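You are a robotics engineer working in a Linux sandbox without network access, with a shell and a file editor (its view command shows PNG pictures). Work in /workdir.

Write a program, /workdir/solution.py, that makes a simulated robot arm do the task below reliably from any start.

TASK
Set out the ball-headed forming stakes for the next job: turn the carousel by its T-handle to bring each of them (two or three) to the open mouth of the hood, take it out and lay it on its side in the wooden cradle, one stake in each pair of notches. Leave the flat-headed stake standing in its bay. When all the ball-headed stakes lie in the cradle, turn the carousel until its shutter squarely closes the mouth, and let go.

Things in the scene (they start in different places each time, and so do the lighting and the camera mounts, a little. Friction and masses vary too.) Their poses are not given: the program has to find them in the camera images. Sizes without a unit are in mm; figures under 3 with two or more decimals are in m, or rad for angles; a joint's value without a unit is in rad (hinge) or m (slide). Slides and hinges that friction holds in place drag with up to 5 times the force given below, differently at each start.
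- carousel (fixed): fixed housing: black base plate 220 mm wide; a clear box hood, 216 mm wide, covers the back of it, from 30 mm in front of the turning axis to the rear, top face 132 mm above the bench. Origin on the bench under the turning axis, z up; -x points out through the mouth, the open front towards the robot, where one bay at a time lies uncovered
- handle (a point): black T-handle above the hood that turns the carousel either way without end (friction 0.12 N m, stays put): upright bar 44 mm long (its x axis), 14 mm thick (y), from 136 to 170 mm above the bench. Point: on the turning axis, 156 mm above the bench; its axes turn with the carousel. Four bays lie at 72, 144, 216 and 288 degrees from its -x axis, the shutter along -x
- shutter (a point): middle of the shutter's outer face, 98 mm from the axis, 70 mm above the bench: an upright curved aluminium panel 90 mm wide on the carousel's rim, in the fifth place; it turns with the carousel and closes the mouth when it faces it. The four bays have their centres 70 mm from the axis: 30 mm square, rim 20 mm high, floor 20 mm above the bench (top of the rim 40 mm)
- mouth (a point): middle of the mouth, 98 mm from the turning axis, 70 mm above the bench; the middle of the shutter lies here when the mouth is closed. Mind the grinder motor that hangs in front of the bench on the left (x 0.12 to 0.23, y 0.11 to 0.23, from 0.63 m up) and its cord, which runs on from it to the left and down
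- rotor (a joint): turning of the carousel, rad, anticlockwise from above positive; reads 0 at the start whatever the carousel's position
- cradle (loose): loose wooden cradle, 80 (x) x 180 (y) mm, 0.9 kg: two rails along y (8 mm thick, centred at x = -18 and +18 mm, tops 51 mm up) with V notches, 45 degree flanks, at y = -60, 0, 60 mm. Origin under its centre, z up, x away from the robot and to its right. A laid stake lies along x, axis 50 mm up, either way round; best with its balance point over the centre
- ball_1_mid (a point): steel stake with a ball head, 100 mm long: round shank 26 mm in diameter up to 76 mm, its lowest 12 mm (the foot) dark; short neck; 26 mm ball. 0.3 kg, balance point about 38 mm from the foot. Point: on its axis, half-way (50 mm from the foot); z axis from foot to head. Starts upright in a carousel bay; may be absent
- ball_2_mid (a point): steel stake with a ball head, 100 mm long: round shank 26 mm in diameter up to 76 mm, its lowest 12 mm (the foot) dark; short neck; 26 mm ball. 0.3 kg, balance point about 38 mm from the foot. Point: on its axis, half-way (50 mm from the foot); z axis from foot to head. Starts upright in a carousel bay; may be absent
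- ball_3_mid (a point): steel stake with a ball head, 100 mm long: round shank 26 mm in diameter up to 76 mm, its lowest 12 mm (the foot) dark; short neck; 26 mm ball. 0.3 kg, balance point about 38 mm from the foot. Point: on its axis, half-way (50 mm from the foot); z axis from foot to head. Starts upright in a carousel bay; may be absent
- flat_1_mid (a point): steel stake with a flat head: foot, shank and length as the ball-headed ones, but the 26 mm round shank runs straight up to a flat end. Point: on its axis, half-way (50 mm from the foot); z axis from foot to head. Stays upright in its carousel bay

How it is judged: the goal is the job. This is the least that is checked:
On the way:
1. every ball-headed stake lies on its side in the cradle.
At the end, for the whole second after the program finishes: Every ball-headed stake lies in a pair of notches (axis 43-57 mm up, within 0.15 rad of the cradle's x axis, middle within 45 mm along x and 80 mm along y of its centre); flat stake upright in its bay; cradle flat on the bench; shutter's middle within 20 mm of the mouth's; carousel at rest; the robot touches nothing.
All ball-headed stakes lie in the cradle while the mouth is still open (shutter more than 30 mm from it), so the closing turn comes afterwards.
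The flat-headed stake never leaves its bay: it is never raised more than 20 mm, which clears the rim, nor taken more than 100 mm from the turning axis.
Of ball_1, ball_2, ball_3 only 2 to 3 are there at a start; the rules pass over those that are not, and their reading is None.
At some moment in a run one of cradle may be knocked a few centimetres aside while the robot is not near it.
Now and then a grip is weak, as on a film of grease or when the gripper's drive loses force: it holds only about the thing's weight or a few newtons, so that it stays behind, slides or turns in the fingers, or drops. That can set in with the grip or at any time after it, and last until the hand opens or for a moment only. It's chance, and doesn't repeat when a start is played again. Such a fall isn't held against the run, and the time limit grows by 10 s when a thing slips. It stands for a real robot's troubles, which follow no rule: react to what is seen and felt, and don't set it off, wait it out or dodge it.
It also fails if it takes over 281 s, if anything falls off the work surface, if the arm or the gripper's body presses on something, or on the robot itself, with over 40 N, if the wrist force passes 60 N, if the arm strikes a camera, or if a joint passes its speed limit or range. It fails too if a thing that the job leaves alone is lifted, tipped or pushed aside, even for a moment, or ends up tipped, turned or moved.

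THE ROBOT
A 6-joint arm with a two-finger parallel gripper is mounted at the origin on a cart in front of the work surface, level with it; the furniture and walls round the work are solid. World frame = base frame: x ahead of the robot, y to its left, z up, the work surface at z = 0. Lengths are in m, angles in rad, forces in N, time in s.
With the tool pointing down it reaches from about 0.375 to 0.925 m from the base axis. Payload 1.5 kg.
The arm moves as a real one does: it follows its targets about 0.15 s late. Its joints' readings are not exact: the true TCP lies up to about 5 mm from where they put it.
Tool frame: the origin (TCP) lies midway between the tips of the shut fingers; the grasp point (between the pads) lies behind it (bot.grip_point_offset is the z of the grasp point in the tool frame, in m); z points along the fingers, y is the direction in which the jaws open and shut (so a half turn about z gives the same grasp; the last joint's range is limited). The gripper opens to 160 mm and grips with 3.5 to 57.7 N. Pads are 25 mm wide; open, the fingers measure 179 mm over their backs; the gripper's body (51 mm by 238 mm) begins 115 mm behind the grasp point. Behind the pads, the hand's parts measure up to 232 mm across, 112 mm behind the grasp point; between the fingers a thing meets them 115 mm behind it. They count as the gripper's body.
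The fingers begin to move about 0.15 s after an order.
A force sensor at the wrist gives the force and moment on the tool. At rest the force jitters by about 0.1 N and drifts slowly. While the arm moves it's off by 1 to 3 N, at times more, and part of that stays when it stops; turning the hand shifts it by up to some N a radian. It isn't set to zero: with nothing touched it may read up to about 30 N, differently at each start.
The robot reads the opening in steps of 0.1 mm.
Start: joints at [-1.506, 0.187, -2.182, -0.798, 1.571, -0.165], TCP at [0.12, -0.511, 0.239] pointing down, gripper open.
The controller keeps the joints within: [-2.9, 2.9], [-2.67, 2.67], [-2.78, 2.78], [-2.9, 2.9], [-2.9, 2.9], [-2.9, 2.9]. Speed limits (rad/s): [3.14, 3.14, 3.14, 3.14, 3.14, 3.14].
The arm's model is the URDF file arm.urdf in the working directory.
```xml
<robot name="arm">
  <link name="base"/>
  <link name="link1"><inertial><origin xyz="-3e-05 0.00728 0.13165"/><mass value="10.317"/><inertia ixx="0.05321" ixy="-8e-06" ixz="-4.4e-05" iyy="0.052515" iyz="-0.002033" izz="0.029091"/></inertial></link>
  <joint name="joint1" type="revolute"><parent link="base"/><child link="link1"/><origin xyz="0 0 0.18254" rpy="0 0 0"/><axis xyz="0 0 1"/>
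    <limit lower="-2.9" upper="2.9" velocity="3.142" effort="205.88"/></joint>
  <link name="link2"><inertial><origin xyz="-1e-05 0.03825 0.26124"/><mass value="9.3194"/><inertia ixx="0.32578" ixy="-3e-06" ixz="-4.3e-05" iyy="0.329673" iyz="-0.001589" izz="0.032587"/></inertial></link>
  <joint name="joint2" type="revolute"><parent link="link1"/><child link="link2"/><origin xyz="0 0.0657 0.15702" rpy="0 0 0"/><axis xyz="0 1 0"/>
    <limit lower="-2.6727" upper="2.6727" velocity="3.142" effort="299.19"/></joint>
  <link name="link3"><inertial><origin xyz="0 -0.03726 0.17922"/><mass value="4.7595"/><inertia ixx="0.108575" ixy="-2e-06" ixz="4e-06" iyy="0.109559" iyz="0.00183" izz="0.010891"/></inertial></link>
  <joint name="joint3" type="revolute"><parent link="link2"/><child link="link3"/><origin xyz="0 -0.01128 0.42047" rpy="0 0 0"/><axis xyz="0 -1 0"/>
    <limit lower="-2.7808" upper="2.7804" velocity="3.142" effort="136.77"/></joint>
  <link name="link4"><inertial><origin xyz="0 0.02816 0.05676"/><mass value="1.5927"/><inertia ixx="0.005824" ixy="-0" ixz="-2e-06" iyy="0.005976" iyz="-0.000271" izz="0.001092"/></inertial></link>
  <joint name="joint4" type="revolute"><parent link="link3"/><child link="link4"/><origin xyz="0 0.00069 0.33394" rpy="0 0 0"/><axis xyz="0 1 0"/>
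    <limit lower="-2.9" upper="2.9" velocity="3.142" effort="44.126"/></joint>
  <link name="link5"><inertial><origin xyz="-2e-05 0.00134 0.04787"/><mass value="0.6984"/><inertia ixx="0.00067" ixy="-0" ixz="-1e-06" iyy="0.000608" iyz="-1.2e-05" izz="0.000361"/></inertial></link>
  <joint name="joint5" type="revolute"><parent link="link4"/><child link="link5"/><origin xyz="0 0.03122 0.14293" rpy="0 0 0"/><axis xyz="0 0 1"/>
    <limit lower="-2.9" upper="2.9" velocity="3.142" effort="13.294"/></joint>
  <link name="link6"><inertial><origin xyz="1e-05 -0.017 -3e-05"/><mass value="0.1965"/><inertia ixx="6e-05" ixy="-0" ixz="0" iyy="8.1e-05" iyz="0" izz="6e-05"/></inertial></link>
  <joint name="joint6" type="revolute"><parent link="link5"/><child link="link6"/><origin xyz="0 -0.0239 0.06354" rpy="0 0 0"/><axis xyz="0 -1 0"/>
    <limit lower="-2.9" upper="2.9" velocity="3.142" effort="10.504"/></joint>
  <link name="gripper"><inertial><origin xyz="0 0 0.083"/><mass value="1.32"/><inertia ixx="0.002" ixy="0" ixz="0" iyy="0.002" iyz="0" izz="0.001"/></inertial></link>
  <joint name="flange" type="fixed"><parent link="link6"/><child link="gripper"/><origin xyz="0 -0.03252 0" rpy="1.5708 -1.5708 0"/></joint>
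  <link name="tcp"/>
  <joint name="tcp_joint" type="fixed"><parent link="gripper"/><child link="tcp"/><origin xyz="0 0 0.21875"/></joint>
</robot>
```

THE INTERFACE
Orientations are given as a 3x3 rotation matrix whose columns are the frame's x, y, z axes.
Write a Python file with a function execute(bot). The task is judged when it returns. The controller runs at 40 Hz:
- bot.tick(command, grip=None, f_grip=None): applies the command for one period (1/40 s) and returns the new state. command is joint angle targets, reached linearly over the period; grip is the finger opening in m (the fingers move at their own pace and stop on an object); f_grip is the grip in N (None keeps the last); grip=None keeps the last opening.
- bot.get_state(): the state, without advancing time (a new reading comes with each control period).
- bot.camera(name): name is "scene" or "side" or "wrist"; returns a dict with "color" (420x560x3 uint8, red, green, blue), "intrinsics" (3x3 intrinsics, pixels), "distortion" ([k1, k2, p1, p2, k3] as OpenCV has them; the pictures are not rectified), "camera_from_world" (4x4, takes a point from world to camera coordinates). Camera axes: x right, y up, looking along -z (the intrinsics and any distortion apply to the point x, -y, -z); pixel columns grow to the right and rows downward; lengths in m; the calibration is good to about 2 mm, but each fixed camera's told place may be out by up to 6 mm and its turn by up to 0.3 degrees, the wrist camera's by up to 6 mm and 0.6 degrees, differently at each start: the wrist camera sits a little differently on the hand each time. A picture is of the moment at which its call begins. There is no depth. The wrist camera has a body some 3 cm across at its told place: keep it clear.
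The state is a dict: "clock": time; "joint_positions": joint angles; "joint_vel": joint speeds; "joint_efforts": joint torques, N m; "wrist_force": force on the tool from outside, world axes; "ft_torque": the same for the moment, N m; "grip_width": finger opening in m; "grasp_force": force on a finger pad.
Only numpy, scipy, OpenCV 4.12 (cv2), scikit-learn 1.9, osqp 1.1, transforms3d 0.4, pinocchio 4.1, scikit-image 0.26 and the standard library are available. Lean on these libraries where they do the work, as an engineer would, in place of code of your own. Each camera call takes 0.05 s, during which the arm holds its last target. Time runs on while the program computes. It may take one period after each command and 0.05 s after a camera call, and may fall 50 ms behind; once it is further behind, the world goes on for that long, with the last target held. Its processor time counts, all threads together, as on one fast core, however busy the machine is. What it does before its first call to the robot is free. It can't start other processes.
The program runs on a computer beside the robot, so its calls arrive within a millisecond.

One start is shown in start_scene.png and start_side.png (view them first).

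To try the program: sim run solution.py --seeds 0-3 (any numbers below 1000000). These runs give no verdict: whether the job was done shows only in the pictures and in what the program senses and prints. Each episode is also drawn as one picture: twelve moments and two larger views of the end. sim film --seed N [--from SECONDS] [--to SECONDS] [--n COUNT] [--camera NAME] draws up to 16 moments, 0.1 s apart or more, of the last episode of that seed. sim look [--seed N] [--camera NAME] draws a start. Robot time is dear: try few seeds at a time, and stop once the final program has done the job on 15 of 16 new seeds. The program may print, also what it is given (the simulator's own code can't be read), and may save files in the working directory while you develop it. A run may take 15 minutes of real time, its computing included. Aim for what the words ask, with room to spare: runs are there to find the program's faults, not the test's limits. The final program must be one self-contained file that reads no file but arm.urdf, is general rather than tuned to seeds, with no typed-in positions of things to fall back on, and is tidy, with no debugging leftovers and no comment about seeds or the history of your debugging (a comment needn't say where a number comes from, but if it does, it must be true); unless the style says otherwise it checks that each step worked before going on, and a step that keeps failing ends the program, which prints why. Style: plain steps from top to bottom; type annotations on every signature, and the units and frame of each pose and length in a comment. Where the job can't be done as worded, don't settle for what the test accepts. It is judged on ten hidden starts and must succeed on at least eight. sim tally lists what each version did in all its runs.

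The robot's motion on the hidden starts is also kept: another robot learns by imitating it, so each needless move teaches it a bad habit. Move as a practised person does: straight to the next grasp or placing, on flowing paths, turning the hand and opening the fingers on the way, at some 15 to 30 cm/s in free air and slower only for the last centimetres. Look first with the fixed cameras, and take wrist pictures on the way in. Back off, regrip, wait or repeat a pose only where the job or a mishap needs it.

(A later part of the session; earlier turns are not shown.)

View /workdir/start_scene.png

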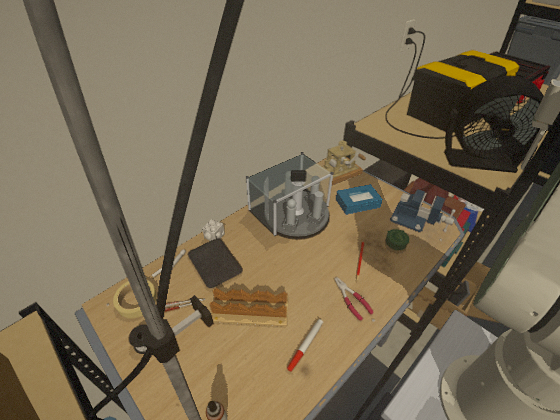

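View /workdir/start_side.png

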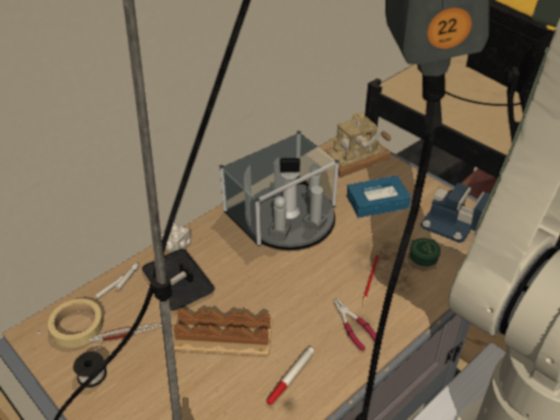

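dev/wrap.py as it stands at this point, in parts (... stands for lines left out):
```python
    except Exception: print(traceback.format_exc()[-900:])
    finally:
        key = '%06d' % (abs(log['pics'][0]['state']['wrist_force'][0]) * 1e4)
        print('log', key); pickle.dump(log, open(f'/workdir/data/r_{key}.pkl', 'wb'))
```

```bash
cd /workdir; cat > solution.py <<'E'
"""Lay the carousel's ball-headed stakes in the cradle, then close the shutter.

The job is in execute(), at the end; the steps stand above it in the order in which they are used.

Units are m, rad, s and N. The world frame is the robot's base frame. Words used throughout:
  pose       (x, y, z, yaw, pitch, roll) of a thing's own frame, in the world frame unless noted
  transform  4x4 matrix; a_from_b takes points from frame b to frame a, "tool" is world_from_tool
  hand       (x, y, z, lean x, lean y, spin): the TCP in the world frame, the angle by which the wrist
             leans from upright towards world x and y, and the heading of the tool's x axis before leaning
  solid      corner points of a convex body, in the frame of the thing it belongs to
  slot       place on the carousel, counted anticlockwise: 0 is the shutter, 1 to 4 are the bays
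"""
from __future__ import annotations

import copy
import itertools
import time
from dataclasses import dataclass, field
from typing import Any, Callable, Sequence

import cv2
import numpy as np
import pinocchio as pin
from scipy.optimize import least_squares
from scipy.spatial.transform import Rotation

Array = np.ndarray
Fit = tuple[float, Array]  # how well an outline matches a picture (0 to 1), and the pose at which it does
cv2.setNumThreads(1)


class Failed(Exception):
    """A step keeps failing; the message says why."""


# ------------------------------------------------------------------------------------------ geometry

def pose_of(x: float = 0, y: float = 0, z: float = 0, yaw: float = 0, pitch: float = 0, roll: float = 0) -> Array:
    return np.array([x, y, z, yaw, pitch, roll], float)


def matrix_of(pose: Array) -> Array:
    return pin.SE3(pin.rpy.rpyToMatrix(pose[5], pose[4], pose[3]), pose[:3].copy()).homogeneous


def moved(transform: Array, points: Any) -> Array:
    return np.asarray(points, float) @ transform[:3, :3].T + transform[:3, 3]


def placed(pose: Array, points: Any) -> Array:
    return moved(matrix_of(pose), points)


def tool_of(hand: Array) -> Array:
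    lean = pin.exp3(np.array([-hand[4], hand[3], 0.0]))
    return pin.SE3(lean @ pin.rpy.rpyToMatrix(np.pi, 0, hand[5]), hand[:3].copy()).homogeneous


def hand_of(tool: Array, near_spin: float = -0.2) -> Array:
    back = -tool[:3, 2]
    lean = back[:2] / np.sinc(np.arccos(np.clip(back[2], -1, 1)) / np.pi)
    x_axis = pin.exp3(np.array([lean[1], -lean[0], 0.0])) @ tool[:3, 0]
    return np.r_[tool[:3, 3], lean, near_spin + wrapped(np.arctan2(x_axis[1], x_axis[0]) - near_spin)]


def raised(hand: Array, height: float) -> Array:
    return hand + (0, 0, height, 0, 0, 0)


def wrapped(angle: Any, period: float = 2 * np.pi) -> Any:
    return (angle + period / 2) % period - period / 2


def span(reach: float, step: float) -> Array:
    """Values from -reach to reach."""
    return np.arange(-round(reach / step), round(reach / step) + 1) * step


def grid(*axes: Any) -> Array:
    """Every combination of the values given for each axis; two per axis make a box."""
    return np.stack(np.meshgrid(*axes, indexing="ij"), -1).reshape(-1, len(axes)).astype(float)


def cylinder(radius: float, heights: Sequence[float], corners: int = 24) -> Array:
    angle, z = grid(np.linspace(0, 2 * np.pi, corners, endpoint=False), heights).T
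    return np.c_[radius * np.cos(angle), radius * np.sin(angle), z]


def sphere(radius: float, centre: Sequence[float], corners: int = 24) -> Array:
    latitudes = np.linspace(-np.pi / 2, np.pi / 2, corners // 2 + 1)
    return np.vstack([cylinder(radius * np.cos(a), [radius * np.sin(a)], corners) for a in latitudes]) + centre


# -------------------------------------------------------------------------------- shapes of the things
# Lengths in m. Those that the task does not give were measured in the cameras' pictures.

# Housing frame: origin on the bench under the turning axis, z up, -x out through the mouth.
HOUSING = [grid((-0.0335, 0.1055), (-0.108, 0.108), (0.008, 0.132)),
           grid((-0.030, 0.109), (-0.109, 0.109), (0, 0.008)),
           cylinder(0.104, (0, 0.008), 48)]
FRONT_BAR = grid((-0.0325, -0.028), (-0.1, 0.1), (0.1325,))
COLLAR = cylinder(0.019, (0.133,))

# Rotor frame: as the housing frame, but turning with the carousel; -x points at the shutter.
SLOT_ANGLE = np.radians(72)
BAY_RADIUS = 0.070
HANDLE = np.vstack([sphere(0.004, corner, 8) for corner in grid((-0.018, 0.018), (-0.003, 0.003), (0.141, 0.166))])
SHUTTER = [np.array([(-r * np.cos(a), r * np.sin(a), z) for r in (0.097, 0.100) for a in panel for z in (0.02, 0.119)])
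           for panel in itertools.pairwise(np.linspace(-0.455, 0.455, 4))]

# Stake frame: origin on the axis half-way along, z from foot to head.
BALL_HEAD = sphere(0.013, (0, 0, 0.037))
FLAT_HEAD = cylinder(0.013, (0.050,))
STAKE = [cylinder(0.013, (-0.050, 0.026)), BALL_HEAD]
BALANCE_POINT = (0, 0, -0.012)

# Cradle frame: origin on the bench under its centre, z up, rails along y.
NOTCHES = (0.06, 0.0, -0.06)  # y of each pair, in the order in which they are filled
SEAT_HEIGHT = 0.050  # z of a laid stake's axis
CREST = [(-0.087, 0.046)] + [point for y in sorted(NOTCHES) for point in (  # (y, z) along the top of a rail
    (y - 0.019, 0.0497), (y, 0.0307), (y + 0.019, 0.0497), (min(y + 0.03, 0.087), 0.046))]
RAILS = [np.array([(x + side, y, z) for side in (-0.004, 0.004) for y, top in piece for z in (0.012, top)])
         for x in (-0.018, 0.018) for piece in itertools.pairwise(CREST)]
PLATE = grid((-0.040, 0.040), (-0.090, 0.090), (0, 0.012))


def pad_solids(opening: float) -> list[Array]:
    """The black pads, tool frame."""
    return [grid((-0.0107, 0.0107), side * (opening / 2 + np.array([-0.0005, 0.003])), (-0.004, -0.068))
            for side in (-1, 1)]


def hand_solids(opening: float) -> list[Array]:
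    """The fingers and the gripper's body with a little to spare, tool frame."""
    half = opening / 2
    fingers = [np.vstack([grid((-0.012, 0.012), (side * half, side * (half + 0.012)), (-0.001,)),
                          grid((-0.015, 0.015), (side * half, side * (half + 0.022)), (-0.12,))]) for side in (-1, 1)]
    return fingers + [grid((-0.022, 0.022), (-0.119, 0.119), (-0.122, -0.16))]


# --------------------------------------------------------------------------- matching outlines to pictures

BRIGHTNESS, REDNESS = 0, 1  # a view's channels; redness, the ratio of red to green, ignores shadows
ANY_EDGE = -1  # in place of a channel: an edge in either channel, either way round


class View:
    """A picture and its camera. `pace` is called often during long work, so that the arm keeps moving."""

    def __init__(self, picture: dict[str, Any], camera_from_world: Array, pace: Callable[[], None]) -> None:
        self.intrinsics = np.asarray(picture["intrinsics"], float)
        self.distortion = np.asarray(picture["distortion"], float)
        self.camera_from_world = camera_from_world
        self.pace = pace
        smooth = cv2.GaussianBlur(picture["color"].astype(np.float32), (5, 5), 0.8)
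        red, green, blue = cv2.split(cv2.log(smooth + 15))
        channels = [(red + green + blue) / 3, 1.5 * (red - green)]
        slopes = [[cv2.Sobel(channel, -1, dx, 1 - dx, scale=0.25) for dx in (1, 0)] for channel in channels]
        sizes = [cv2.magnitude(*slope) for slope in slopes]
        by_redness = sizes[REDNESS] > sizes[BRIGHTNESS] + 0.04
        peak = np.maximum(cv2.dilate(np.where(by_redness, sizes[REDNESS], sizes[BRIGHTNESS]), np.ones((5, 5))), 0.025)
        # Planes 2 and 3 hold the edges' direction, of length 1 on an edge's crest, however faint the edge.
        self.planes = cv2.merge(channels + [np.where(by_redness, r, b) / peak for b, r in zip(*slopes)])

    def project(self, points: Array) -> Array:
        """Pixels of world points."""
        local = moved(self.camera_from_world, points)
        flat = local[..., :2] * (1, -1) / np.maximum(-local[..., 2:], 0.02)
        squared = np.minimum(flat[..., :1] ** 2 + flat[..., 1:] ** 2, 2.0)
        return flat * (1 + self.distortion[0] * squared) * np.diag(self.intrinsics)[:2] + self.intrinsics[:2, 2]

    def on_level(self, pixels: Array, z: float) -> Array:
        """World points at height z that are seen at the pixels."""
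        flat = cv2.undistortPoints(np.asarray(pixels, float).reshape(-1, 1, 2), self.intrinsics, self.distortion)[:, 0]
        rays = np.c_[flat * (1, -1), -np.ones(len(flat))] @ self.camera_from_world[:3, :3]
        eye = np.linalg.inv(self.camera_from_world)[:3, 3]
        return eye + rays * (z - eye[2]) / rays[:, 2:]

    def sample(self, pixels: Array) -> Array:
        """The planes at a 2-D array of pixels; NaN where hidden or outside the picture."""
        return cv2.remap(self.planes, pixels.astype(np.float32), None, cv2.INTER_LINEAR, borderValue=(np.nan,) * 4)

    def cover(self, solids: Sequence[Array]) -> Array:
        """Mask of the pixels that solids (world frame) cover."""
        mask = np.zeros(self.planes.shape[:2], np.uint8)
        for solid in solids:
            cv2.fillConvexPoly(mask, cv2.convexHull(np.round(self.project(solid) * 16).astype(np.int32)), 1, shift=4)
        return mask

    def without(self, solids: Sequence[Array]) -> View:
        """This view with what the solids (world frame) hide left out."""
        view = copy.copy(self)
        view.planes = self.planes.copy()
        view.planes[cv2.dilate(self.cover(solids), np.ones((3, 3))) > 0] = np.nan
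        return view

    def in_frame(self, world_from_frame: Array) -> View:
        """This view with another frame in the world's place."""
        view = copy.copy(self)
        view.camera_from_world = self.camera_from_world @ world_from_frame
        return view


@dataclass
class Outline:
    points: Array  # on the silhouette, in the thing's frame
    normals: Array  # in the picture, of unit length, towards the side on which the channel is higher
    channels: Array

    def __add__(self, other: Outline) -> Outline:
        return Outline(np.r_[self.points, other.points], np.r_[self.normals, other.normals],
                       np.r_[self.channels, other.channels])


def outline(view: View, pose: Array, solids: Sequence[Array], channel: int, sign: int = 1, gap: float = 3) -> Outline:
    """The solids' joint silhouette, a point every `gap` pixels; sign is 1 if the channel is higher inside, else -1."""
    view.pace()
    transform = matrix_of(pose)
    in_world = [moved(transform, solid) for solid in solids]
    points, normals = [], []
    for solid, there in zip(solids, in_world):
        pixels = view.project(there)
        hull = cv2.convexHull(pixels.astype(np.float32), returnPoints=False)[:, 0]
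        following = np.roll(hull, -1)
        sides = pixels[following] - pixels[hull]
        lengths = np.hypot(*sides.T) + 1e-9
        ends = np.cumsum(lengths)
        along = np.arange(0, ends[-1], gap)
        k = np.searchsorted(ends, along)
        share = ((ends[k] - along) / lengths[k])[:, None]
        points.append(solid[hull[k]] * share + solid[following[k]] * (1 - share))
        normals.append(sides[k, ::-1] * (1, -1) / lengths[k, None])
    points, normals = np.vstack(points), np.vstack(normals)
    if len(solids) > 1:
        outside = (view.project(moved(transform, points)) + 2 * normals).astype(np.float32)
        keep = cv2.remap(view.cover(in_world), outside[None], None, cv2.INTER_NEAREST)[0] == 0
        points, normals = points[keep], normals[keep]
    return Outline(points, -sign * normals, np.full(len(points), channel))


def strengths(view: View, edges: Outline, pixels: Array, clear: float) -> Array:
    """How plainly each edge shows at pixels (tries, points, 2); a step of `clear` in its channel counts as 1."""
    view.pace()
    ahead, behind = view.sample(pixels + edges.normals), view.sample(pixels - edges.normals)
    result = np.where(edges.channels == BRIGHTNESS, (ahead - behind)[..., 0], (ahead - behind)[..., 1]) / clear
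    if np.any(edges.channels == ANY_EDGE):
        here, (nx, ny) = view.sample(pixels), edges.normals.T
        crest = np.abs(here[..., 2] * nx + here[..., 3] * ny) - np.abs(here[..., 2] * ny - here[..., 3] * nx)
        result = np.where(edges.channels == ANY_EDGE, crest, result)
    return result


def best_of(view: View, edges: Outline, poses: Array, clear: float = 0.1) -> Fit:
    """The one of the poses that matches best. A pose at which little of the outline is seen counts for less."""
    turns = Rotation.from_euler("ZYX", poses[:, 3:]).as_matrix()
    pixels = view.project(edges.points @ turns.transpose(0, 2, 1) + poses[:, None, :3])
    values = np.clip(strengths(view, edges, pixels, clear), -0.3, 1)
    match = np.nansum(values, 1) / np.maximum(np.isfinite(values).sum(1), 0.25 * len(edges.points))
    return float(match.max()), poses[match.argmax()]


def around(pose: Array, shift: float, step: float, turns: Any = (0,)) -> Array:
    """Poses shifted over the bench and turned about the vertical."""
    return pose + grid(span(shift, step), span(shift, step), [0], turns, [0], [0])


def refine(view: View, edges: Outline, pose: Array, spread: Sequence[float], reaches: Sequence[float] = (4, 2)) -> Fit:
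    """Pull the outline onto the edges within `reaches` pixels; `spread` is how far off each part of pose may be."""
    axes = np.diag(spread)[np.asarray(spread) > 0]
    change = np.zeros(len(axes))

    def misfit(trial: Array, found: Array, weights: Array) -> Array:
        miss = view.project(placed(pose + trial @ axes, edges.points)) - found
        return np.r_[weights * (miss * edges.normals).sum(1), trial]

    for reach in reaches:
        offsets = span(reach, 0.25)
        pixels = view.project(placed(pose + change @ axes, edges.points))
        profiles = strengths(view, edges, pixels + offsets[:, None, None] * edges.normals, 0.1)
        profiles = cv2.GaussianBlur(profiles, (1, 5), 0)
        found = pixels + offsets[profiles.argmax(0), None] * edges.normals
        weights = np.clip(np.nan_to_num(profiles.max(0)), 0, 1)
        change = least_squares(misfit, change, args=(found, weights), loss="soft_l1", f_scale=0.5, max_nfev=6).x
    return best_of(view, edges, (pose + change @ axes)[None])


def best(fits: Any) -> Fit:
    return max(fits, key=lambda fit: fit[0], default=(0.0, pose_of()))


def blobs(mask: Array, least: int, most: int) -> list[Array]:
    """The pixels of each patch of the mask that has between `least` and `most` of them."""
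    count, labels, stats, _ = cv2.connectedComponentsWithStats(mask.astype(np.uint8))
    return [np.argwhere(labels == k)[:, ::-1] for k in range(1, count) if least <= stats[k, cv2.CC_STAT_AREA] <= most]


# ------------------------------------------------------------------------------------ finding the things

def fit_wrist_mount(view: View, opening: float) -> Fit:
    """The true camera_from_tool of the wrist camera, from the pads in a view that has the tool frame for its world."""
    eye = np.linalg.inv(view.camera_from_world)[:3, 3]
    pads = outline(view, pose_of(*eye), [pad - eye for pad in pad_solids(opening)], BRIGHTNESS, -1)
    shifts = grid(span(0.009, 0.001), span(0.009, 0.001), span(0.009, 0.003), [0], [0], [0])
    _, pose = best_of(view, pads, pose_of(*eye) + shifts, 0.3)
    match, pose = refine(view, pads, pose, (0.004, 0.004, 0.004, 0.005, 0.005, 0.005), (3, 2))
    return match, view.camera_from_world @ matrix_of(pose) @ matrix_of(pose_of(*-eye))


def in_reach(point: Array) -> bool:
    return bool(point[0] > 0.25 and 0.3 < np.hypot(point[0], point[1]) < 0.9)


def fit_housing(view: View, pose: Array, shift: float, turn: float, height: float) -> Fit:
    """The housing, if it is within `shift`, `turn` and about `height` of pose."""
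    def edges(gap: float) -> Outline:
        return outline(view, pose, HOUSING, REDNESS, -1, gap) + outline(view, pose, [FRONT_BAR], BRIGHTNESS, 1, gap)

    _, pose = best_of(view, edges(12), around(pose, shift, 0.003, span(turn, 0.04)))
    return refine(view, edges(5), pose, (0.01, 0.01, height, 0.1, 0, 0))


def find_housing(view: View) -> Fit:
    """Try the housing under every dark spot of the handle's size, its mouth roughly towards the robot."""
    dark = cv2.morphologyEx(view.planes[..., BRIGHTNESS].copy(), cv2.MORPH_BLACKHAT, np.ones((21, 21)))
    spots = [view.on_level(pixels.mean(0), 0.156)[0] for pixels in blobs(dark > 0.55, 40, 500)]
    return best(fit_housing(view, pose_of(x, y, 0, np.arctan2(y, x)), 0.006, 0.5, 0)
                for x, y, _ in filter(in_reach, spots))


def fit_handle(view: View, housing: Array) -> Fit:
    """The rotor's pose by its handle, which leaves a half turn open."""
    poses = [pose_of(*housing[:3], yaw) for yaw in np.arange(0, np.pi, np.pi / 24)]
    _, pose = best(best_of(view, outline(view, pose, [HANDLE], BRIGHTNESS, -1), pose[None], 0.5) for pose in poses)
    match, pose = refine(view, outline(view, pose, [HANDLE], BRIGHTNESS, -1, 2), pose, (0.001, 0.001, 0, 0.1, 0, 0))
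    return match, pose_of(*housing[:3], pose[3])


def fit_shutter(view: View, rotor: Array) -> Fit:
    """The rotor's pose by its shutter, whose lower part is mostly hidden."""
    upper = [np.maximum(panel, (-1, -1, 0.08)) for panel in SHUTTER]
    edges = outline(view, rotor, upper, ANY_EDGE)
    keep = edges.points[:, 2] > 0.081
    edges = Outline(edges.points[keep], edges.normals[keep], edges.channels[keep])
    return best_of(view, edges, rotor + grid([0], [0], span(0.001, 0.001), span(0.06, 0.006), [0], [0]))


def bay_pose(rotor: Array, slot: int) -> Array:
    """Pose of a stake that stands in the middle of a bay."""
    angle = rotor[3] + slot * SLOT_ANGLE
    return pose_of(*(rotor[:3] + (-BAY_RADIUS * np.cos(angle), -BAY_RADIUS * np.sin(angle), 0.070)))


def read_heads(view: View, housing: Array, rotor: Array) -> Array:
    """Signs of (ball, flat) in each slot: above 0 speaks for that head, below 0 against it, 0 where it is hidden."""
    view = view.without([placed(rotor, HANDLE), placed(housing, FRONT_BAR), placed(housing, COLLAR)])
    signs = np.zeros((5, 2))
    for slot, (kind, head) in itertools.product(range(1, 5), enumerate((BALL_HEAD, FLAT_HEAD))):
        pose = bay_pose(rotor, slot)
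        edges = outline(view, pose, [head], ANY_EDGE, gap=1.5)
        seen = np.isfinite(view.sample(view.project(placed(pose, edges.points))[None])[..., 0]).mean()
        signs[slot, kind] = max(0, 1.5 * seen - 0.5) * (best_of(view, edges, around(pose, 0.0024, 0.0008))[0] - 0.3)
    return signs


def fit_ball(view: View, stake: Array) -> Fit:
    """An upright stake by its ball, if it is within 5 mm of pose `stake`."""
    edges = outline(view, stake, [BALL_HEAD], ANY_EDGE, gap=2)
    return refine(view, edges, best_of(view, edges, around(stake, 0.005, 0.001))[1], (0.002, 0.002, 0, 0, 0, 0), (1,))


def fit_cradle(view: View, pose: Array, shift: float, turn: float, height: float) -> Fit:
    """The cradle, if it is within `shift`, `turn` and about `height` of pose."""
    edges = outline(view, pose, RAILS, REDNESS, 1, 6)
    _, pose = best_of(view, edges, around(pose, shift, 0.003, span(turn, 0.04)), 0.2)
    return refine(view, outline(view, pose, RAILS, REDNESS), pose, (0.01, 0.01, height, 0.1, 0, 0), (5, 2))


def find_cradle(view: View) -> Fit:
    """Search a map of the bench for a reddish bar of the rails' size."""
    cell = 0.005
    x, y = np.meshgrid(np.arange(0.25, 0.85, cell), np.arange(-0.5, 0.5, cell), indexing="ij")
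    red = view.sample(view.project(np.dstack([x, y, np.full_like(x, 0.03)])))[..., REDNESS]
    red = np.nan_to_num(np.clip(red - np.nanpercentile(red, 70), 0, 0.25))
    u, v = np.mgrid[-22:23, -22:23] * cell
    guesses = []
    for yaw in np.arange(-np.pi / 2, np.pi / 2, np.pi / 20):
        across, along = np.abs(u * np.cos(yaw) + v * np.sin(yaw)), np.abs(v * np.cos(yaw) - u * np.sin(yaw))
        bar = (across < 0.035) & (along < 0.085)
        border = (across < 0.06) & (along < 0.105) & ~bar
        match = cv2.filter2D(red, -1, bar / bar.sum() - border / border.sum())
        guesses.append((match.max(), pose_of(x.flat[match.argmax()], y.flat[match.argmax()], 0, yaw)))
        view.pace()
    return fit_cradle(view, best(guesses)[1], 0.018, 0.16, 0)


def seat_pose(cradle: Array, notch: float, x: float = 0, way: int = 1) -> Array:
    """Pose of a stake in a pair of notches, its middle at cradle x, its head towards way * x."""
    return pose_of(*placed(cradle, (x, notch, SEAT_HEIGHT)), cradle[3], way * np.pi / 2)


def fit_laid(view: View, cradle: Array, notch: float) -> Fit:
    """A stake in a pair of notches, either way round, with its balance point between the rails."""
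    fits = []
    for way in (1, -1):
        poses = np.array([seat_pose(cradle, notch + y, x + way * 0.012, way)
                          for x, y in grid(span(0.02, 0.002), span(0.003, 0.0015))])
        fits.append(best_of(view, outline(view, poses[len(poses) // 2], STAKE, REDNESS, -1, 4), poses))
    return best(fits)


def fit_held(view: View, held: Array) -> Fit:
    """The stake between the pads, expected at `held`; the poses and the view are in the tool frame."""
    def tried(turn: float, along: float, across: float) -> Fit:
        pose = held + (0, 0, 0, 0, turn, 0)
        shifts = grid(span(across, 0.002), [0], span(along, 0.002)) @ matrix_of(pose)[:3, :3].T
        edges = outline(view, pose, STAKE, REDNESS, -1, 4) + outline(view, pose, [BALL_HEAD], ANY_EDGE, gap=4)
        return best_of(view, edges, pose + np.c_[shifts, np.zeros_like(shifts)])

    fit = tried(0, 0.002, 0.002)
    return fit if fit[0] > 0.55 else best(tried(turn, 0.04, 0.014) for turn in span(1.6, 0.1))


def fit_loose(view: View, pose: Array, shift: float, turn: float) -> Fit:
    """A stake that lies or stands within `shift` and `turn` of pose, on any background."""
    def edges(at: Array) -> Outline:
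        return (outline(view, at, STAKE, REDNESS, -1) + outline(view, at, STAKE, ANY_EDGE)
                + outline(view, at, [BALL_HEAD], ANY_EDGE))

    turned = [pose + (0, 0, 0, yaw, 0, 0) for yaw in span(turn if pose[4] else 0, 0.1)]
    _, pose = best(best_of(view, edges(at), around(at, shift, 0.002)) for at in turned)
    return refine(view, edges(pose), pose, (0.005, 0.005, 0, 0.1 if pose[4] else 0, 0, 0), (3, 1.5))


def find_loose(view: View, before: View) -> Fit:
    """A stake that lies or stands on the bench or the cradle, where the view has changed since `before`."""
    change = np.nan_to_num(view.planes - before.planes)
    new = (change[..., REDNESS] < -0.1) | (change[..., BRIGHTNESS] > 0.4)
    fits = []
    for pixels in blobs(cv2.morphologyEx(new.astype(np.uint8), cv2.MORPH_OPEN, np.ones((5, 5))), 120, 2500):
        points = view.on_level(pixels, 0.013)
        if in_reach(points.mean(0)):
            axis = cv2.fitLine(points[:, :2].astype(np.float32), cv2.DIST_L2, 0, 0.01, 0.01)[:2, 0]
            yaw = np.arctan2(axis[1], axis[0])
            guesses = [pose_of(*points.mean(0), yaw + way, np.pi / 2) for way in (0, np.pi)]
            guesses.append(pose_of(*view.on_level(pixels.mean(0), 0.05)[0]))
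            fits += [fit_loose(view, guess, 0.016, 0.2) for guess in guesses]
    return best(fits)


# --------------------------------------------------------------------------------------------- the arm

PERIOD = 0.025
JOINT_LIMITS = np.array([2.9, 2.67, 2.78, 2.9, 2.9, 2.9]) - 0.02
JOINT_SPEED = 1.9  # rad/s; a stroke is slowed where a joint would go faster
GRIP_FORCE = 50.0
DUCK = np.array([0, 0, 0, -0.8, -0.6, 0])  # a lean to the robot's right and towards it, which lowers the elbow


def elbow_room(joints: Array) -> float:
    """By how much joint 2 (rad) keeps the upper arm in front of the grinder motor.

    The limits for joint 1 from -0.27 to 0.04 were measured by touch; the others are estimates.
    """
    return joints[1] - np.interp(joints[0], (-1.1, -0.67, -0.45, -0.27, -0.12, 0.04, 0.3),
                                 (0.0, 0.17, 0.42, 0.54, 0.62, 0.70, 0.95))


class Arm:
    """Moves the hand by minimum-jerk strokes. Strokes that overlap add up, which rounds the corners of a path."""

    def __init__(self, bot: Any) -> None:
        self.bot = bot
        self.model = pin.buildModelFromUrdf("arm.urdf")
        self.data = self.model.createData()
        self.frame = self.model.getFrameId("tcp")
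        self.state = bot.get_state()
        self.joints = np.array(self.state["joint_positions"])  # the last command
        self.goal = hand_of(self.tool())  # where the hand is when all strokes are over
        self.strokes: list[tuple[Array, float, float]] = []  # change of hand, start, duration
        self.time = 0.0  # the strokes' clock
        self.duck = 0.0  # rad of DUCK that are added to keep the elbow clear
        self.opening = self.width()
        self.force = np.array(self.state["wrist_force"])  # smoothed, world axes
        self.last_call = time.process_time()

    def forward(self, joints: Array) -> Array:
        pin.framesForwardKinematics(self.model, self.data, joints)
        return self.data.oMf[self.frame].homogeneous

    def inverse(self, hand: Array) -> Array:
        """Joint angles for a hand, in the arm's present posture; infinite if there are none."""
        tool, joints = tool_of(hand), self.joints
        for _ in range(40):
            error = pin.log6(np.linalg.solve(self.forward(joints), tool)).vector
            if np.abs(error).max() < 1e-5:
                return joints
            jacobian = pin.computeFrameJacobian(self.model, self.data, joints, self.frame)
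            change = np.linalg.lstsq(jacobian, error, rcond=None)[0]
            joints = joints + change * min(1.0, 0.3 / np.abs(change).max())
        return np.full(6, np.inf)

    def tool(self) -> Array:
        return self.forward(np.asarray(self.state["joint_positions"]))

    def width(self) -> float:
        return float(self.state["grip_width"])

    def ducked(self, hand: Array, room: float = 0.09) -> Array:
        """The hand, leant as far as it takes to give the elbow `room`."""
        leant = (hand + lean * DUCK for lean in np.arange(0, 0.8, 0.04))
        return next((option for option in leant if elbow_room(self.inverse(option)) > room), hand)

    def target(self, at: float) -> Array:
        hand = self.goal + self.duck * DUCK
        for change, start, duration in self.strokes:
            s = min((at - start) / duration, 1.0)
            hand -= change * (1 - s ** 3 * (10 - 15 * s + 6 * s * s))
        return hand

    def tick(self, periods: int = 1) -> None:
        """Command the hand that is due `periods` from now."""
        self.duck = max(0.0, self.duck + np.clip(0.035 - elbow_room(self.joints), -0.015, 0.03))
        step = periods * PERIOD
        joints = self.inverse(self.target(self.time + step))
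        haste = np.abs(joints - self.joints).max() / step / JOINT_SPEED
        if haste > 1:
            step /= haste
            joints = self.inverse(self.target(self.time + step))
        if np.any(np.abs(joints) > JOINT_LIMITS) or elbow_room(joints) < -0.01:
            raise Failed("the way on is out of the arm's range or too near the grinder")
        self.time += step
        self.strokes = [stroke for stroke in self.strokes if self.time < stroke[1] + stroke[2]]
        self.joints = joints
        self.state = self.bot.tick(joints, grip=self.opening, f_grip=GRIP_FORCE)
        self.force += 0.6 * (self.state["wrist_force"] - self.force)
        self.last_call = time.process_time()

    def pace(self) -> None:
        """Keep the arm going during long computations."""
        if self.strokes and time.process_time() - self.last_call > 0.012:
            self.tick()

    def picture(self, camera: str) -> dict[str, Any]:
        """A picture on the move: the command runs ahead before the camera's pause and catches up after it."""
        self.tick(2)
        picture = self.bot.camera(camera)
        self.time += PERIOD
        self.last_call = time.process_time()
        return picture

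    def start(self, goal: Array, least: float = 0.8, speed: float = 0.14) -> None:
        """Begin a stroke to the hand `goal` that lasts at least `least` s, at a mean `speed` in m/s."""
        change = goal - self.goal
        duration = max(least, np.linalg.norm(change[:3]) / speed, np.linalg.norm(change[3:]) / 0.95)
        self.strokes.append((change, self.time, duration))
        self.goal = goal.copy()

    def time_left(self) -> float:
        return max((start + duration - self.time for _, start, duration in self.strokes), default=0.0)

    def run(self, left: float = 0.0, stop: Callable[[], bool] = lambda: False) -> bool:
        """Go on until `left` s of the strokes remain. False if `stop` ended it before."""
        while self.time_left() > left:
            self.tick()
            if stop():
                return False
        return True

    def wait(self, seconds: float) -> None:
        for _ in range(round(seconds / PERIOD)):
            self.tick()

    def halt(self) -> None:
        """Stay where the hand now is."""
        self.goal = hand_of(self.tool(), self.target(self.time)[5]) - self.duck * DUCK
        self.strokes = []

    def feel(self, limit: float, left: float = 0.0) -> bool:
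        """As run(), but halt if something pushes the hand with more than `limit` N. False if so."""
        free = self.force.copy()
        if self.run(left, lambda: np.linalg.norm(self.force - free) > limit):
            return True
        self.halt()
        return False

    def grip(self, size: float) -> bool:
        """Shut the fingers. True if they hold something `size` thick firmly."""
        self.opening = 0.0
        self.wait(0.2)
        for _ in range(20):
            self.tick()
            if self.state["grasp_force"] > 0.8 * GRIP_FORCE and not self.strokes:
                self.wait(0.05)
                return abs(self.width() - size) < 0.003
        return False

    def release(self, opening: float) -> None:
        """Open the fingers; returns as soon as they are on their way."""
        self.opening, shut = opening, self.width()
        for _ in range(40):
            self.tick()
            if self.width() > min(shut + 0.004, opening - 0.002):
                return
        raise Failed("the fingers do not open")


# --------------------------------------------------------------------------------------------- the steps

TRIES = 5  # of any one step
HANDLE_OPENING, STAKE_OPENING = 0.058, 0.048
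HANDLE_THICKNESS, STAKE_THICKNESS = 0.014, 0.0255

# A stake is taken with the hand leaning 48 degrees, so that it leans 42 degrees the other way once the stake is level.
# The corners of the pads then fit between the cradle's rails. The grip frame has its origin on the stake's axis in
# the middle of those corners and z along the axis, towards the wrist.
PICK_LEAN = np.radians(48)
PICK_HEADING = -0.75  # of the fingers at the mouth, from the housing's x axis: from the cradle's side
GRIP_AT = -0.007  # z of the grip frame's origin in the stake frame: near the balance point, yet above the bay's rim


def grip_from_tool(lean: float = PICK_LEAN) -> Array:
    return tool_of(np.array([0.004, 0, -0.008, -lean, 0, 0]))


@dataclass
class Scene:
    """What is known. Poses are in the world frame as the joints' readings give it, and kept fresh by the wrist camera."""
    mount: Array  # camera_from_tool of the wrist camera
    first_view: View  # of the scene camera, before anything was moved
    housing: Array
    rotor: Array
    cradle: Array
    cradle_seen: Array  # the cradle's pose as the scene camera last saw it
    heads: Array = field(default_factory=lambda: np.zeros((5, 2)))  # the sum of all read_heads()
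    taken: list[int] = field(default_factory=list)  # slots whose stake is out
    laid: dict[float, Array] = field(default_factory=dict)  # notch: pose of its stake in the cradle frame


def scene_view(arm: Arm) -> View:
    picture = arm.picture("scene")
    return View(picture, picture["camera_from_world"], arm.pace)


def wrist_view(arm: Arm, scene: Scene) -> View:
    picture = arm.picture("wrist")
    tool = arm.tool()
    hand = [moved(tool, solid) for solid in hand_solids(arm.width())]
    return View(picture, scene.mount @ np.linalg.inv(tool), arm.pace).without(hand)


def by_housing(scene: Scene, point: Sequence[float], lean: Sequence[float], spin: float) -> Array:
    """A hand with its TCP at `point` in the housing frame."""
    return np.r_[placed(scene.housing, point), lean, spin]


def look_around(arm: Arm) -> Scene:
    """Find the carousel and the cradle from afar, and the wrist camera's true place on the hand."""
    for _ in range(TRIES):
        view, picture = scene_view(arm), arm.picture("wrist")
        on_hand = View(picture, picture["camera_from_world"] @ arm.tool(), arm.pace)
        fits = {"finger pads": fit_wrist_mount(on_hand, arm.width()),
                "carousel": find_housing(view), "cradle": find_cradle(view)}
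        missing = [name for name, (match, _) in fits.items() if match < 0.45]
        if not missing:
            mount, housing, cradle = (pose for _, pose in fits.values())
            return Scene(mount, view, housing, housing.copy(), cradle, cradle.copy())
    raise Failed(f"cannot see the {' or the '.join(missing)}")


def look_at_carousel(arm: Arm, scene: Scene) -> View:
    """Bring the poses of the housing and the rotor up to date from a wrist picture."""
    for _ in range(TRIES):
        view = wrist_view(arm, scene)
        housing_match, housing = fit_housing(view, scene.housing, 0.015, 0.04, 0.004)
        handle_match, rotor = fit_handle(view, housing)
        if housing_match > 0.4 and handle_match > 0.7:
            rotor[3] = scene.rotor[3] + wrapped(rotor[3] - scene.rotor[3], np.pi)
            scene.housing, scene.rotor = housing, rotor
            return view
        arm.run()
    raise Failed("the wrist camera cannot make out the carousel")


def survey(arm: Arm, scene: Scene) -> None:
    """Swing round to the carousel, and on the way in see where the shutter is and what stands in the bays."""
    near = by_housing(scene, (-0.08, -0.06, 0.185), (-0.5, -0.4), 0.0)
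    middle = (arm.goal + near) / 2 * (1.12, 1.12, 1, 0.4, 0.4, 1)  # bowed away from the robot's base
    arm.opening = HANDLE_OPENING
    arm.start(middle, speed=0.16)
    arm.run(arm.time_left() / 2)
    arm.start(near, speed=0.15)
    arm.run(0.6)
    view = look_at_carousel(arm, scene)
    options = []
    for half_turn in (0, np.pi):
        rotor = scene.rotor + (0, 0, 0, half_turn, 0, 0)
        heads = read_heads(view, scene.housing, rotor)
        options.append((fit_shutter(view, rotor)[0] + heads.max(1).sum(), rotor, heads))
    _, scene.rotor, scene.heads = max(options, key=lambda option: option[0])


def balls_left(scene: Scene) -> list[int]:
    """The slots that most likely still hold a ball-headed stake: there is one flat stake and at most one empty bay."""
    options = []
    for flat, empty in itertools.permutations(range(5), 2):
        if flat and not {flat, empty} & set(scene.taken):
            balls = [slot for slot in range(1, 5) if slot not in (flat, empty, *scene.taken)]
            options.append((scene.heads[flat, 1] + scene.heads[balls, 0].sum(), balls))
    return max(options)[1]


def off_mouth(scene: Scene, slot: int) -> float:
    """The angle from the middle of the mouth to a slot, anticlockwise."""
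    return wrapped(scene.rotor[3] + slot * SLOT_ANGLE - scene.housing[3])


def at_mouth(scene: Scene, slot: int) -> bool:
    """Whether a bay is uncovered and the fingers can pass its neighbours."""
    return -0.25 < off_mouth(scene, slot) < 0.09


def next_slot(scene: Scene) -> int:
    """The bay to empty next, for the least turning in all; 0 if none is left."""
    def effort(order: tuple[int, ...]) -> float:
        first = 0 if at_mouth(scene, order[0]) else 3 + abs(off_mouth(scene, order[0]))
        return first + np.abs(wrapped(np.diff(order + (0,)) * SLOT_ANGLE)).sum()

    balls = balls_left(scene)
    return min(itertools.permutations(balls), key=effort)[0] if balls else 0


def handle_spin(arm: Arm, scene: Scene, slot: int) -> float:
    """Of the ways round to hold the handle, the one with the least wrist turning that keeps joint 6 in range."""
    turn = -off_mouth(scene, slot)
    middle = np.arctan2(scene.housing[1], scene.housing[0]) - 0.13  # the spin at which joint 6 is at 0
    afterwards = scene.housing[3] + PICK_HEADING

    def effort(spin: float) -> float:
        excess = max(0, abs(spin - middle) - 2.65, abs(spin + turn - middle) - 2.75)
        return abs(spin - arm.goal[5]) + (abs(spin + turn - afterwards) if slot else 0) + 100 * excess

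    return min(wrapped(scene.rotor[3] - middle, np.pi) + middle + np.pi * np.arange(-1, 2), key=effort)


def twist_handle(arm: Arm, turn: float, free: Array) -> bool:
    """Turn the held handle, giving way to forces beyond `free`. False if it forces the fingers apart."""
    arm.start(arm.goal + (0, 0, 0, 0, 0, turn))
    while arm.time_left() > 0:
        arm.tick()
        force = arm.force - free
        arm.goal[:3] += 0.0004 * PERIOD * (force - np.clip(force, -4, 4))
        if arm.width() > HANDLE_THICKNESS + 0.004 or np.linalg.norm(force) > 40:
            arm.halt()
            return False
    arm.wait(0.05)
    return True


def turn_to_mouth(arm: Arm, scene: Scene, slot: int) -> None:
    """Take the handle from above, turn the slot to the mouth and let go. The next look shows whether it got there."""
    spin = handle_spin(arm, scene, slot)
    arm.opening = HANDLE_OPENING
    arm.start(arm.ducked(by_housing(scene, (-0.012, 0, 0.197), (-0.15, -0.05), spin)), 1.1)
    arm.run(0.55)
    look_at_carousel(arm, scene)
    spin += wrapped(scene.rotor[3] - spin, np.pi)
    arm.start(by_housing(scene, (0, 0, 0.143), (0, 0), spin), 0.95)
    if arm.feel(20, left=0.1):
        free = arm.force.copy()
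        if arm.grip(HANDLE_THICKNESS):
            turn = np.clip(-off_mouth(scene, slot), arm.joints[5] - 2.85, arm.joints[5] + 2.85)
            if not twist_handle(arm, turn, free):
                print("the handle slipped in the fingers")
            scene.rotor[3] += arm.goal[5] - spin
        arm.release(HANDLE_OPENING)
    arm.start(arm.ducked(arm.goal + (-0.003, 0, 0.05, -0.1, 0, 0)), 0.7)
    arm.run(0.42)


def pick_hand(scene: Scene, stake: Array) -> Array:
    """The hand that grips an upright stake."""
    grip = pose_of(*stake[:2], stake[2] + GRIP_AT, scene.housing[3] + PICK_HEADING)
    return hand_of(matrix_of(grip) @ grip_from_tool())


def held_pose(tool: Array, stake: Array) -> Array:
    """A stake's pose in the tool frame, once the pads have centred it."""
    tool_from_stake = np.linalg.solve(tool, matrix_of(stake))
    return pose_of(tool_from_stake[0, 3], 0, tool_from_stake[2, 3], 0, np.arctan2(*tool_from_stake[[0, 2], 2]))


def set_down(arm: Arm, lowest: Array) -> None:
    """Lower the hand, at most to `lowest`, until the stake is borne, and let go."""
    arm.start(lowest, 1.0, speed=0.03)
    free = arm.force[2]
    if not arm.run(stop=lambda: arm.force[2] - free > 4):
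        arm.halt()
    arm.release(STAKE_OPENING - 0.006)


def take_stake(arm: Arm, scene: Scene, slot: int) -> Array | None:
    """Lift the stake out of the bay at the mouth. Returns its pose in the tool frame, or None with an empty hand."""
    touched = False
    for _ in range(TRIES):
        hand = pick_hand(scene, bay_pose(scene.rotor, slot))
        arm.opening = STAKE_OPENING
        arm.start(np.r_[hand[:2] + 0.045 * hand[3:5], hand[2] + 0.088, 0.92 * hand[3:5], hand[5]], 1.25)
        arm.run(0.4)
        view = look_at_carousel(arm, scene)
        heads = read_heads(view, scene.housing, scene.rotor)
        scene.heads += 2 * heads
        if not at_mouth(scene, slot):
            return None
        match, stake = fit_ball(view, bay_pose(scene.rotor, slot))
        if match < 0.45 or heads[slot, 1] > heads[slot, 0]:
            if touched:
                scene.taken.append(slot)
            return None
        hand = pick_hand(scene, stake)
        arm.start(hand, 1.1)
        if arm.feel(15, left=0.1) and arm.grip(STAKE_THICKNESS):
            touched, held = True, held_pose(tool_of(hand), stake)
            arm.start(raised(hand, 0.06), 0.8)
            arm.run(0.4)
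            view = wrist_view(arm, scene)
            view = view.in_frame(np.linalg.solve(view.camera_from_world, scene.mount))
            slides = held + np.outer(span(0.005, 0.001), np.r_[matrix_of(held)[:3, 2], 0, 0, 0])
            shifts = grid(span(0.001, 0.001), span(0.001, 0.001), [0], [0], [0], [0])
            match, _ = best_of(view, outline(view, held, [BALL_HEAD], ANY_EDGE), np.vstack(slides[:, None] + shifts))
            if match > 0.4 and abs(arm.width() - STAKE_THICKNESS) < 0.003:
                scene.taken.append(slot)
                return held
            print("the stake slipped as it was lifted")
            arm.halt()
            if arm.width() > 0.005:
                set_down(arm, hand)
        arm.release(STAKE_OPENING)
    raise Failed("cannot get the stake out of its bay")


def look_for_cradle(arm: Arm, scene: Scene) -> View:
    """Follow the cradle with the scene camera, in case it was knocked."""
    view = scene_view(arm)
    clear = view.without(laid_solids(scene, scene.cradle_seen))
    match, seen = fit_cradle(clear, scene.cradle_seen, 0.003, 0, 0)
    if match < 0.8:
        match, seen = best([(match, seen), fit_cradle(view, scene.cradle_seen, 0.06, 0.32, 0), find_cradle(view)])
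    if match > 0.35:
        scene.cradle, scene.cradle_seen = scene.cradle + seen - scene.cradle_seen, seen
    return view


def laid_solids(scene: Scene, cradle: Array) -> list[Array]:
    """The laid stakes with a little to spare, in the world frame, for a pose of the cradle."""
    return [placed(cradle, placed(stake, cylinder(0.015, (-0.053, 0.053)))) for stake in scene.laid.values()]


def count_laid(view: View, scene: Scene, cradle: Array, notches: Sequence[float]) -> None:
    """Note which of the notches hold a stake, and how it lies."""
    fits = {notch: fit_laid(view.in_frame(matrix_of(cradle)), pose_of(), notch) for notch in notches}
    scene.laid = {notch: stake for notch, (match, stake) in fits.items() if match > 0.6}


def lay_hand(arm: Arm, cradle: Array, notch: float, held: Array, height: float) -> Array:
    """The hand that holds the stake `height` above its seat, rolled about the stake as far as the elbow needs."""
    usual = np.linalg.inv(grip_from_tool())
    axis = matrix_of(held)[:3, 2] * np.sign(matrix_of(held)[:3, 2] @ usual[:3, 2])
    balance = placed(held, BALANCE_POINT)
    centre = balance + axis * np.clip((usual[:3, 3] - balance) @ axis, -0.006, 0.006)
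    pitch = np.clip(np.arctan2(axis[0], axis[2]) % (2 * np.pi), np.pi - PICK_LEAN - 0.1, np.pi - PICK_LEAN + 0.45)
    tool_from_grip = matrix_of(pose_of(*centre, 0, pitch)) @ matrix_of(pose_of(yaw=np.pi))
    for roll in np.arange(0.1, 0.9, 0.05):
        level = matrix_of(pose_of(0, notch, SEAT_HEIGHT + height, roll=roll)) @ matrix_of(pose_of(pitch=np.pi / 2))
        hand = hand_of(matrix_of(cradle) @ level @ np.linalg.inv(tool_from_grip))
        if elbow_room(arm.inverse(hand)) > 0.075:
            break
    return hand


def back_off(arm: Arm) -> None:
    """Begin to draw the open fingers up and back from a stake."""
    arm.start(arm.ducked(arm.goal + np.r_[(0, 0, 0.025) - 0.04 * tool_of(arm.goal)[:3, 2], 0, 0, 0]), 0.8)


def lay_stake(arm: Arm, scene: Scene, held: Array) -> None:
    """Swing the stake level on the way to the cradle and lay it in free notches; scene.laid tells if that worked."""
    def dropped() -> bool:
        return arm.width() < 0.005

    notch = next(notch for notch in NOTCHES if notch not in scene.laid)
    middle = (arm.goal + lay_hand(arm, scene.cradle, notch, held, 0.04)) / 2
    middle[2] = 0.11
    middle = arm.ducked(middle + 0.25 * DUCK, 0.14)
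    arm.start(middle, 1.2)
    arm.run(0.75, dropped)
    if not dropped():
        arm.start(lay_hand(arm, scene.cradle, notch, held, 0.04), 1.4)
        arm.run(0.85, dropped)
    for _ in range(TRIES):
        if dropped():
            print("the stake fell")
            return
        look_for_cradle(arm, scene)
        hover = lay_hand(arm, scene.cradle, notch, held, 0.04)
        if np.linalg.norm(hover[:3] - arm.goal[:3]) > 0.005:
            arm.start(hover)
        arm.run(0.38)
        view = wrist_view(arm, scene)
        tool = np.linalg.solve(view.camera_from_world, scene.mount)
        held_match, now_held = fit_held(view.in_frame(tool), held)
        stake = moved(tool, placed(now_held, cylinder(0.015, (-0.052, 0.052))))
        view = view.without([stake] + laid_solids(scene, scene.cradle))
        match, cradle = fit_cradle(view, scene.cradle, 0.015, 0.04, 0.002)
        if match > 0.7 and not dropped():
            break
        arm.run()
    else:
        raise Failed("the wrist camera cannot make out the cradle")
    scene.cradle = cradle

    if held_match < 0.45 or not -0.4 < now_held[4] - held[4] < 0.6:
        print("the stake has slid too far in the fingers; putting it down to take it anew")
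        arm.start(np.r_[middle[:2], 0.12, arm.goal[3:]])
        arm.run()
        set_down(arm, raised(arm.goal, -0.115))
        back_off(arm)
        return
    if np.abs(now_held - held).max() > 0.003:
        print("the stake has slid in the fingers")
        held = now_held
    seat = lay_hand(arm, cradle, notch, held, 0)
    arm.start(raised(seat, 0.007), 0.9)
    if arm.feel(10, left=0.3):
        set_down(arm, raised(seat, -0.004))
    else:
        arm.release(STAKE_OPENING)
    back_off(arm)
    arm.run(0.48)
    count_laid(wrist_view(arm, scene), scene, cradle, [*scene.laid, notch])
    arm.start(arm.ducked(by_housing(scene, (-0.10, 0.09, 0.185), (-0.05, -0.6), arm.goal[5]), 0.12))
    arm.run(arm.time_left() * 0.55)


def hand_room(arm: Arm, scene: Scene, hand: Array) -> float:
    """The least room (m) that a hand leaves: for the elbow, to the joints' limits, and round the carousel."""
    joints = arm.inverse(hand)
    if not np.all(np.isfinite(joints)):
        return -1.0
    parts = np.vstack([grid((-0.026, 0.026), span(0.12, 0.04), (-0.12, -0.19)),  # tool frame: body, camera, wrist
                       grid((0.05, 0.085), (-0.025, 0.01), (-0.18, -0.215)),
                       grid((-0.045, 0.045), (-0.045, 0.045), (-0.24, -0.3))])
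    x, y, z = moved(np.linalg.solve(matrix_of(scene.housing), tool_of(hand)), parts).T
    hood = np.max([-0.1 - x, x - 0.11, np.abs(y) - 0.11, z - 0.135], 0)
    handle = np.maximum(np.hypot(x, y) - 0.025, z - 0.17)
    return min(0.3 * elbow_room(joints), 0.3 * (JOINT_LIMITS - np.abs(joints)).min(), hood.min(), handle.min())


def loose_hand(arm: Arm, scene: Scene, stake: Array) -> Array:
    """The hand that grips a loose stake: as in a bay if there is room, else from the other end, askew or steeper."""
    options = []
    for way, skew, steeper in grid((0, np.pi), (0, -0.15, 0.15, -0.3, 0.3), (0, 0.2, 0.4)):
        if stake[4]:
            grip = pose_of(*placed(stake, BALANCE_POINT), stake[3] + way + skew, np.pi / 2)
            hand = hand_of(matrix_of(grip) @ grip_from_tool(PICK_LEAN + steeper))
        else:
            grip = pose_of(*stake[:2], stake[2] + GRIP_AT, PICK_HEADING + way / 2 + 2 * skew)
            hand = hand_of(matrix_of(grip) @ grip_from_tool(PICK_LEAN - steeper / 4))
        room = min(hand_room(arm, scene, hand), hand_room(arm, scene, arm.ducked(raised(hand, 0.08), 0.06)))
        options.append((min(room, 0.015) - 0.01 * (abs(skew) + steeper) - 0.0005 * abs(hand[5] - arm.goal[5]), hand))
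    merit, hand = best(options)
    if merit < -0.002:
        raise Failed("the fallen stake lies where the hand cannot get at it")
    return hand


def spot_loose(arm: Arm, scene: Scene) -> tuple[View, Array] | None:
    """Get out of the scene camera's way and watch the lost stake come to rest. None if it is in its bay or a notch."""
    arm.opening = HANDLE_OPENING
    arm.start(arm.ducked(np.r_[arm.goal[:2], 0.17, arm.goal[3:]]))
    arm.run(0.5)
    arm.start(arm.ducked(by_housing(scene, (-0.11, -0.02, 0.19), (-0.35, -0.3), PICK_HEADING)), 1.2)
    arm.run()
    view = look_at_carousel(arm, scene)
    if fit_ball(view, bay_pose(scene.rotor, scene.taken[-1]))[0] > 0.45:
        scene.taken.pop()
        return None
    last = pose_of()
    for _ in range(4 * TRIES):
        view = look_for_cradle(arm, scene)
        count_laid(view, scene, scene.cradle_seen, NOTCHES)
        if len(scene.laid) >= len(scene.taken):
            return None
        match, stake = find_loose(view.without(laid_solids(scene, scene.cradle_seen)), scene.first_view)
        if match > 0.4 and np.linalg.norm(stake[:3] - last[:3]) < 0.004:
            return view, stake
        last = stake
        arm.wait(0.2)
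    raise Failed("a stake has fallen and is nowhere to be seen on the bench")


def take_loose(arm: Arm, scene: Scene) -> Array | None:
    """Pick up a stake that has fallen. Returns its pose in the tool frame, or None with an empty hand."""
    spotted = spot_loose(arm, scene)
    if spotted is None:
        return None
    from_afar, stake = spotted
    # From afar, a stake that lies on the cradle looks like one on the bench behind it.
    guesses = [stake]
    for height in (0.025, 0.045, 0.06) if stake[4] else ():
        middle = from_afar.on_level(from_afar.project(stake[:3]), height)[0]
        if np.all(np.abs(moved(np.linalg.inv(matrix_of(scene.cradle_seen)), middle)[:2]) < (0.05, 0.1)):
            guesses.append(np.r_[middle, stake[3:]])
    hover = arm.ducked(raised(loose_hand(arm, scene, guesses[-1]), 0.08), 0.06)
    arm.start(arm.ducked(np.r_[hover[:2], 0.17, hover[3:]], 0.06), 1.2)
    arm.run(0.6)
    arm.start(hover)
    arm.run(0.1)
    view = wrist_view(arm, scene).without(laid_solids(scene, scene.cradle))
    ways = (0, np.pi) if stake[4] else (0,)
    match, stake = best(fit_loose(view, guess + (0, 0, 0, way, 0, 0), 0.018, 0.2) for guess in guesses for way in ways)
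    if match < 0.4:
        return None
    hand = loose_hand(arm, scene, stake)
    arm.start(raised(hand, 0.03))
    arm.run(0.3)
    arm.start(hand, 1.1)
    arm.feel(8)
    if not arm.grip(STAKE_THICKNESS):
        arm.release(HANDLE_OPENING)
        return None
    held = held_pose(arm.tool(), stake)
    arm.start(arm.ducked(np.r_[arm.goal[:2], 0.11, arm.goal[3:]], 0.06), 1.0)
    arm.run(0.3)
    return held


def close_shutter(arm: Arm, scene: Scene) -> None:
    for _ in range(TRIES):
        turn_to_mouth(arm, scene, 0)
        arm.run()
        look_at_carousel(arm, scene)
        if abs(off_mouth(scene, 0)) < 0.06:
            return
    raise Failed("the shutter does not come to the mouth")


def execute(bot: Any) -> None:
    arm = Arm(bot)
    try:
        scene = look_around(arm)
        survey(arm, scene)
        setbacks = 0
        while len(scene.laid) < len(scene.taken) or balls_left(scene):
            laid_before = len(scene.laid)
            if len(scene.laid) < len(scene.taken):
                held = take_loose(arm, scene)
            else:
                slot = next_slot(scene)
                if not at_mouth(scene, slot):
                    turn_to_mouth(arm, scene, slot)
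                held = take_stake(arm, scene, slot)
            if held is not None:
                lay_stake(arm, scene, held)
            setbacks = 0 if len(scene.laid) > laid_before else setbacks + 1
            if setbacks > TRIES:
                raise Failed("cannot get the next stake into the cradle")
        close_shutter(arm, scene)
        print(f"done: {len(scene.laid)} stakes lie in the cradle and the shutter is closed")
    except Failed as reason:
        print(f"stopped: {reason}")
E
cat > dev/replay.py <<'E'
# run the perception on recorded pictures
from c import *
import sys;sys.path.insert(0,'/workdir')
from solution import *
NP=lambda:None
def views(key):
    log=pickle.load(open(f'data/r_{key}.pkl','rb'));P=log['pics'];w=[p for p in P if p['name']=='wrist']
    p=w[0];mm,m=fit_wrist_mount(View(p['pic'],p['pic']['camera_from_world']@fk(p['state']['joint_positions']),NP),p['state']['grip_width'])
    sc=[p for p in P if p['name']=='scene'][0]['pic'];v=View(sc,sc['camera_from_world'],NP);H=find_housing(v);C=find_cradle(v);O=[]
    for p in w[1:]:
        tool=fk(p['state']['joint_positions']);v=View(p['pic'],m@np.linalg.inv(tool),NP).without([moved(tool,h) for h in hand_solids(p['state']['grip_width'])]);v.tool=tool;v.where=p['where'];v.t=p['state']['clock'];v.color=p['pic']['color'];O.append(v)
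    return O,H[1],C[1],m,(mm,H[0],C[0])
def draw(im,v,e,pose,s,col=(0,255,0)):
    for p in v.project(placed(pose,e.points))*s+(s-1)/2: cv2.circle(im,tuple(np.round(p).astype(int).tolist()),1,col,-1)
if __name__=='__main__':
    V,H,C,m,q=views(sys.argv[1]);print(q);k=0
    held=held_pose(grip_from_tool(),pose_of(0,0,-GRIP_AT));print(held)
    for v in V:
        t=time.process_time()
        if 'look_at_carousel' in v.where:
            a,h=fit_housing(v,H,.015,.04,.004);b,r=fit_handle(v,h);o=[]
            for f in(0,np.pi):
                rr=r+(0,0,0,f,0,0);hd=read_heads(v,h,rr);s=fit_shutter(v,rr);o.append((round(s[0]+hd.max(1).sum(),2),round(s[0],2),round(s[1][3]-rr[3],3),hd[1:].round(2).tolist()))
            print(f'{v.t:.1f} {a:.2f} {b:.2f}',h[:4],max(o),min(o)[:2],round(time.process_time()-t,3))
        elif 'take_stake' in v.where:
            w=v.in_frame(v.tool);print(f'{v.t:.1f} lift',best_of(w,outline(w,held,[BALL_HEAD],ANY_EDGE),held+grid(span(.004,.001),span(.001,.001),span(.004,.001),[0],[0],[0]))[0])
        else:
            a,p=fit_held(v.in_frame(v.tool),held);c,cp=fit_cradle(v,C,.015,.04,.002);print(f'{v.t:.1f} held {a:.2f}',p-held,round(c,2),cp[:4],[(round(f[0],2),round(f[1][0],3)) for f in(fit_laid(v.in_frame(matrix_of(cp)),pose_of(),n) for n in NOTCHES)],round(time.process_time()-t,3))
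E
python dev/replay.py 018685
```

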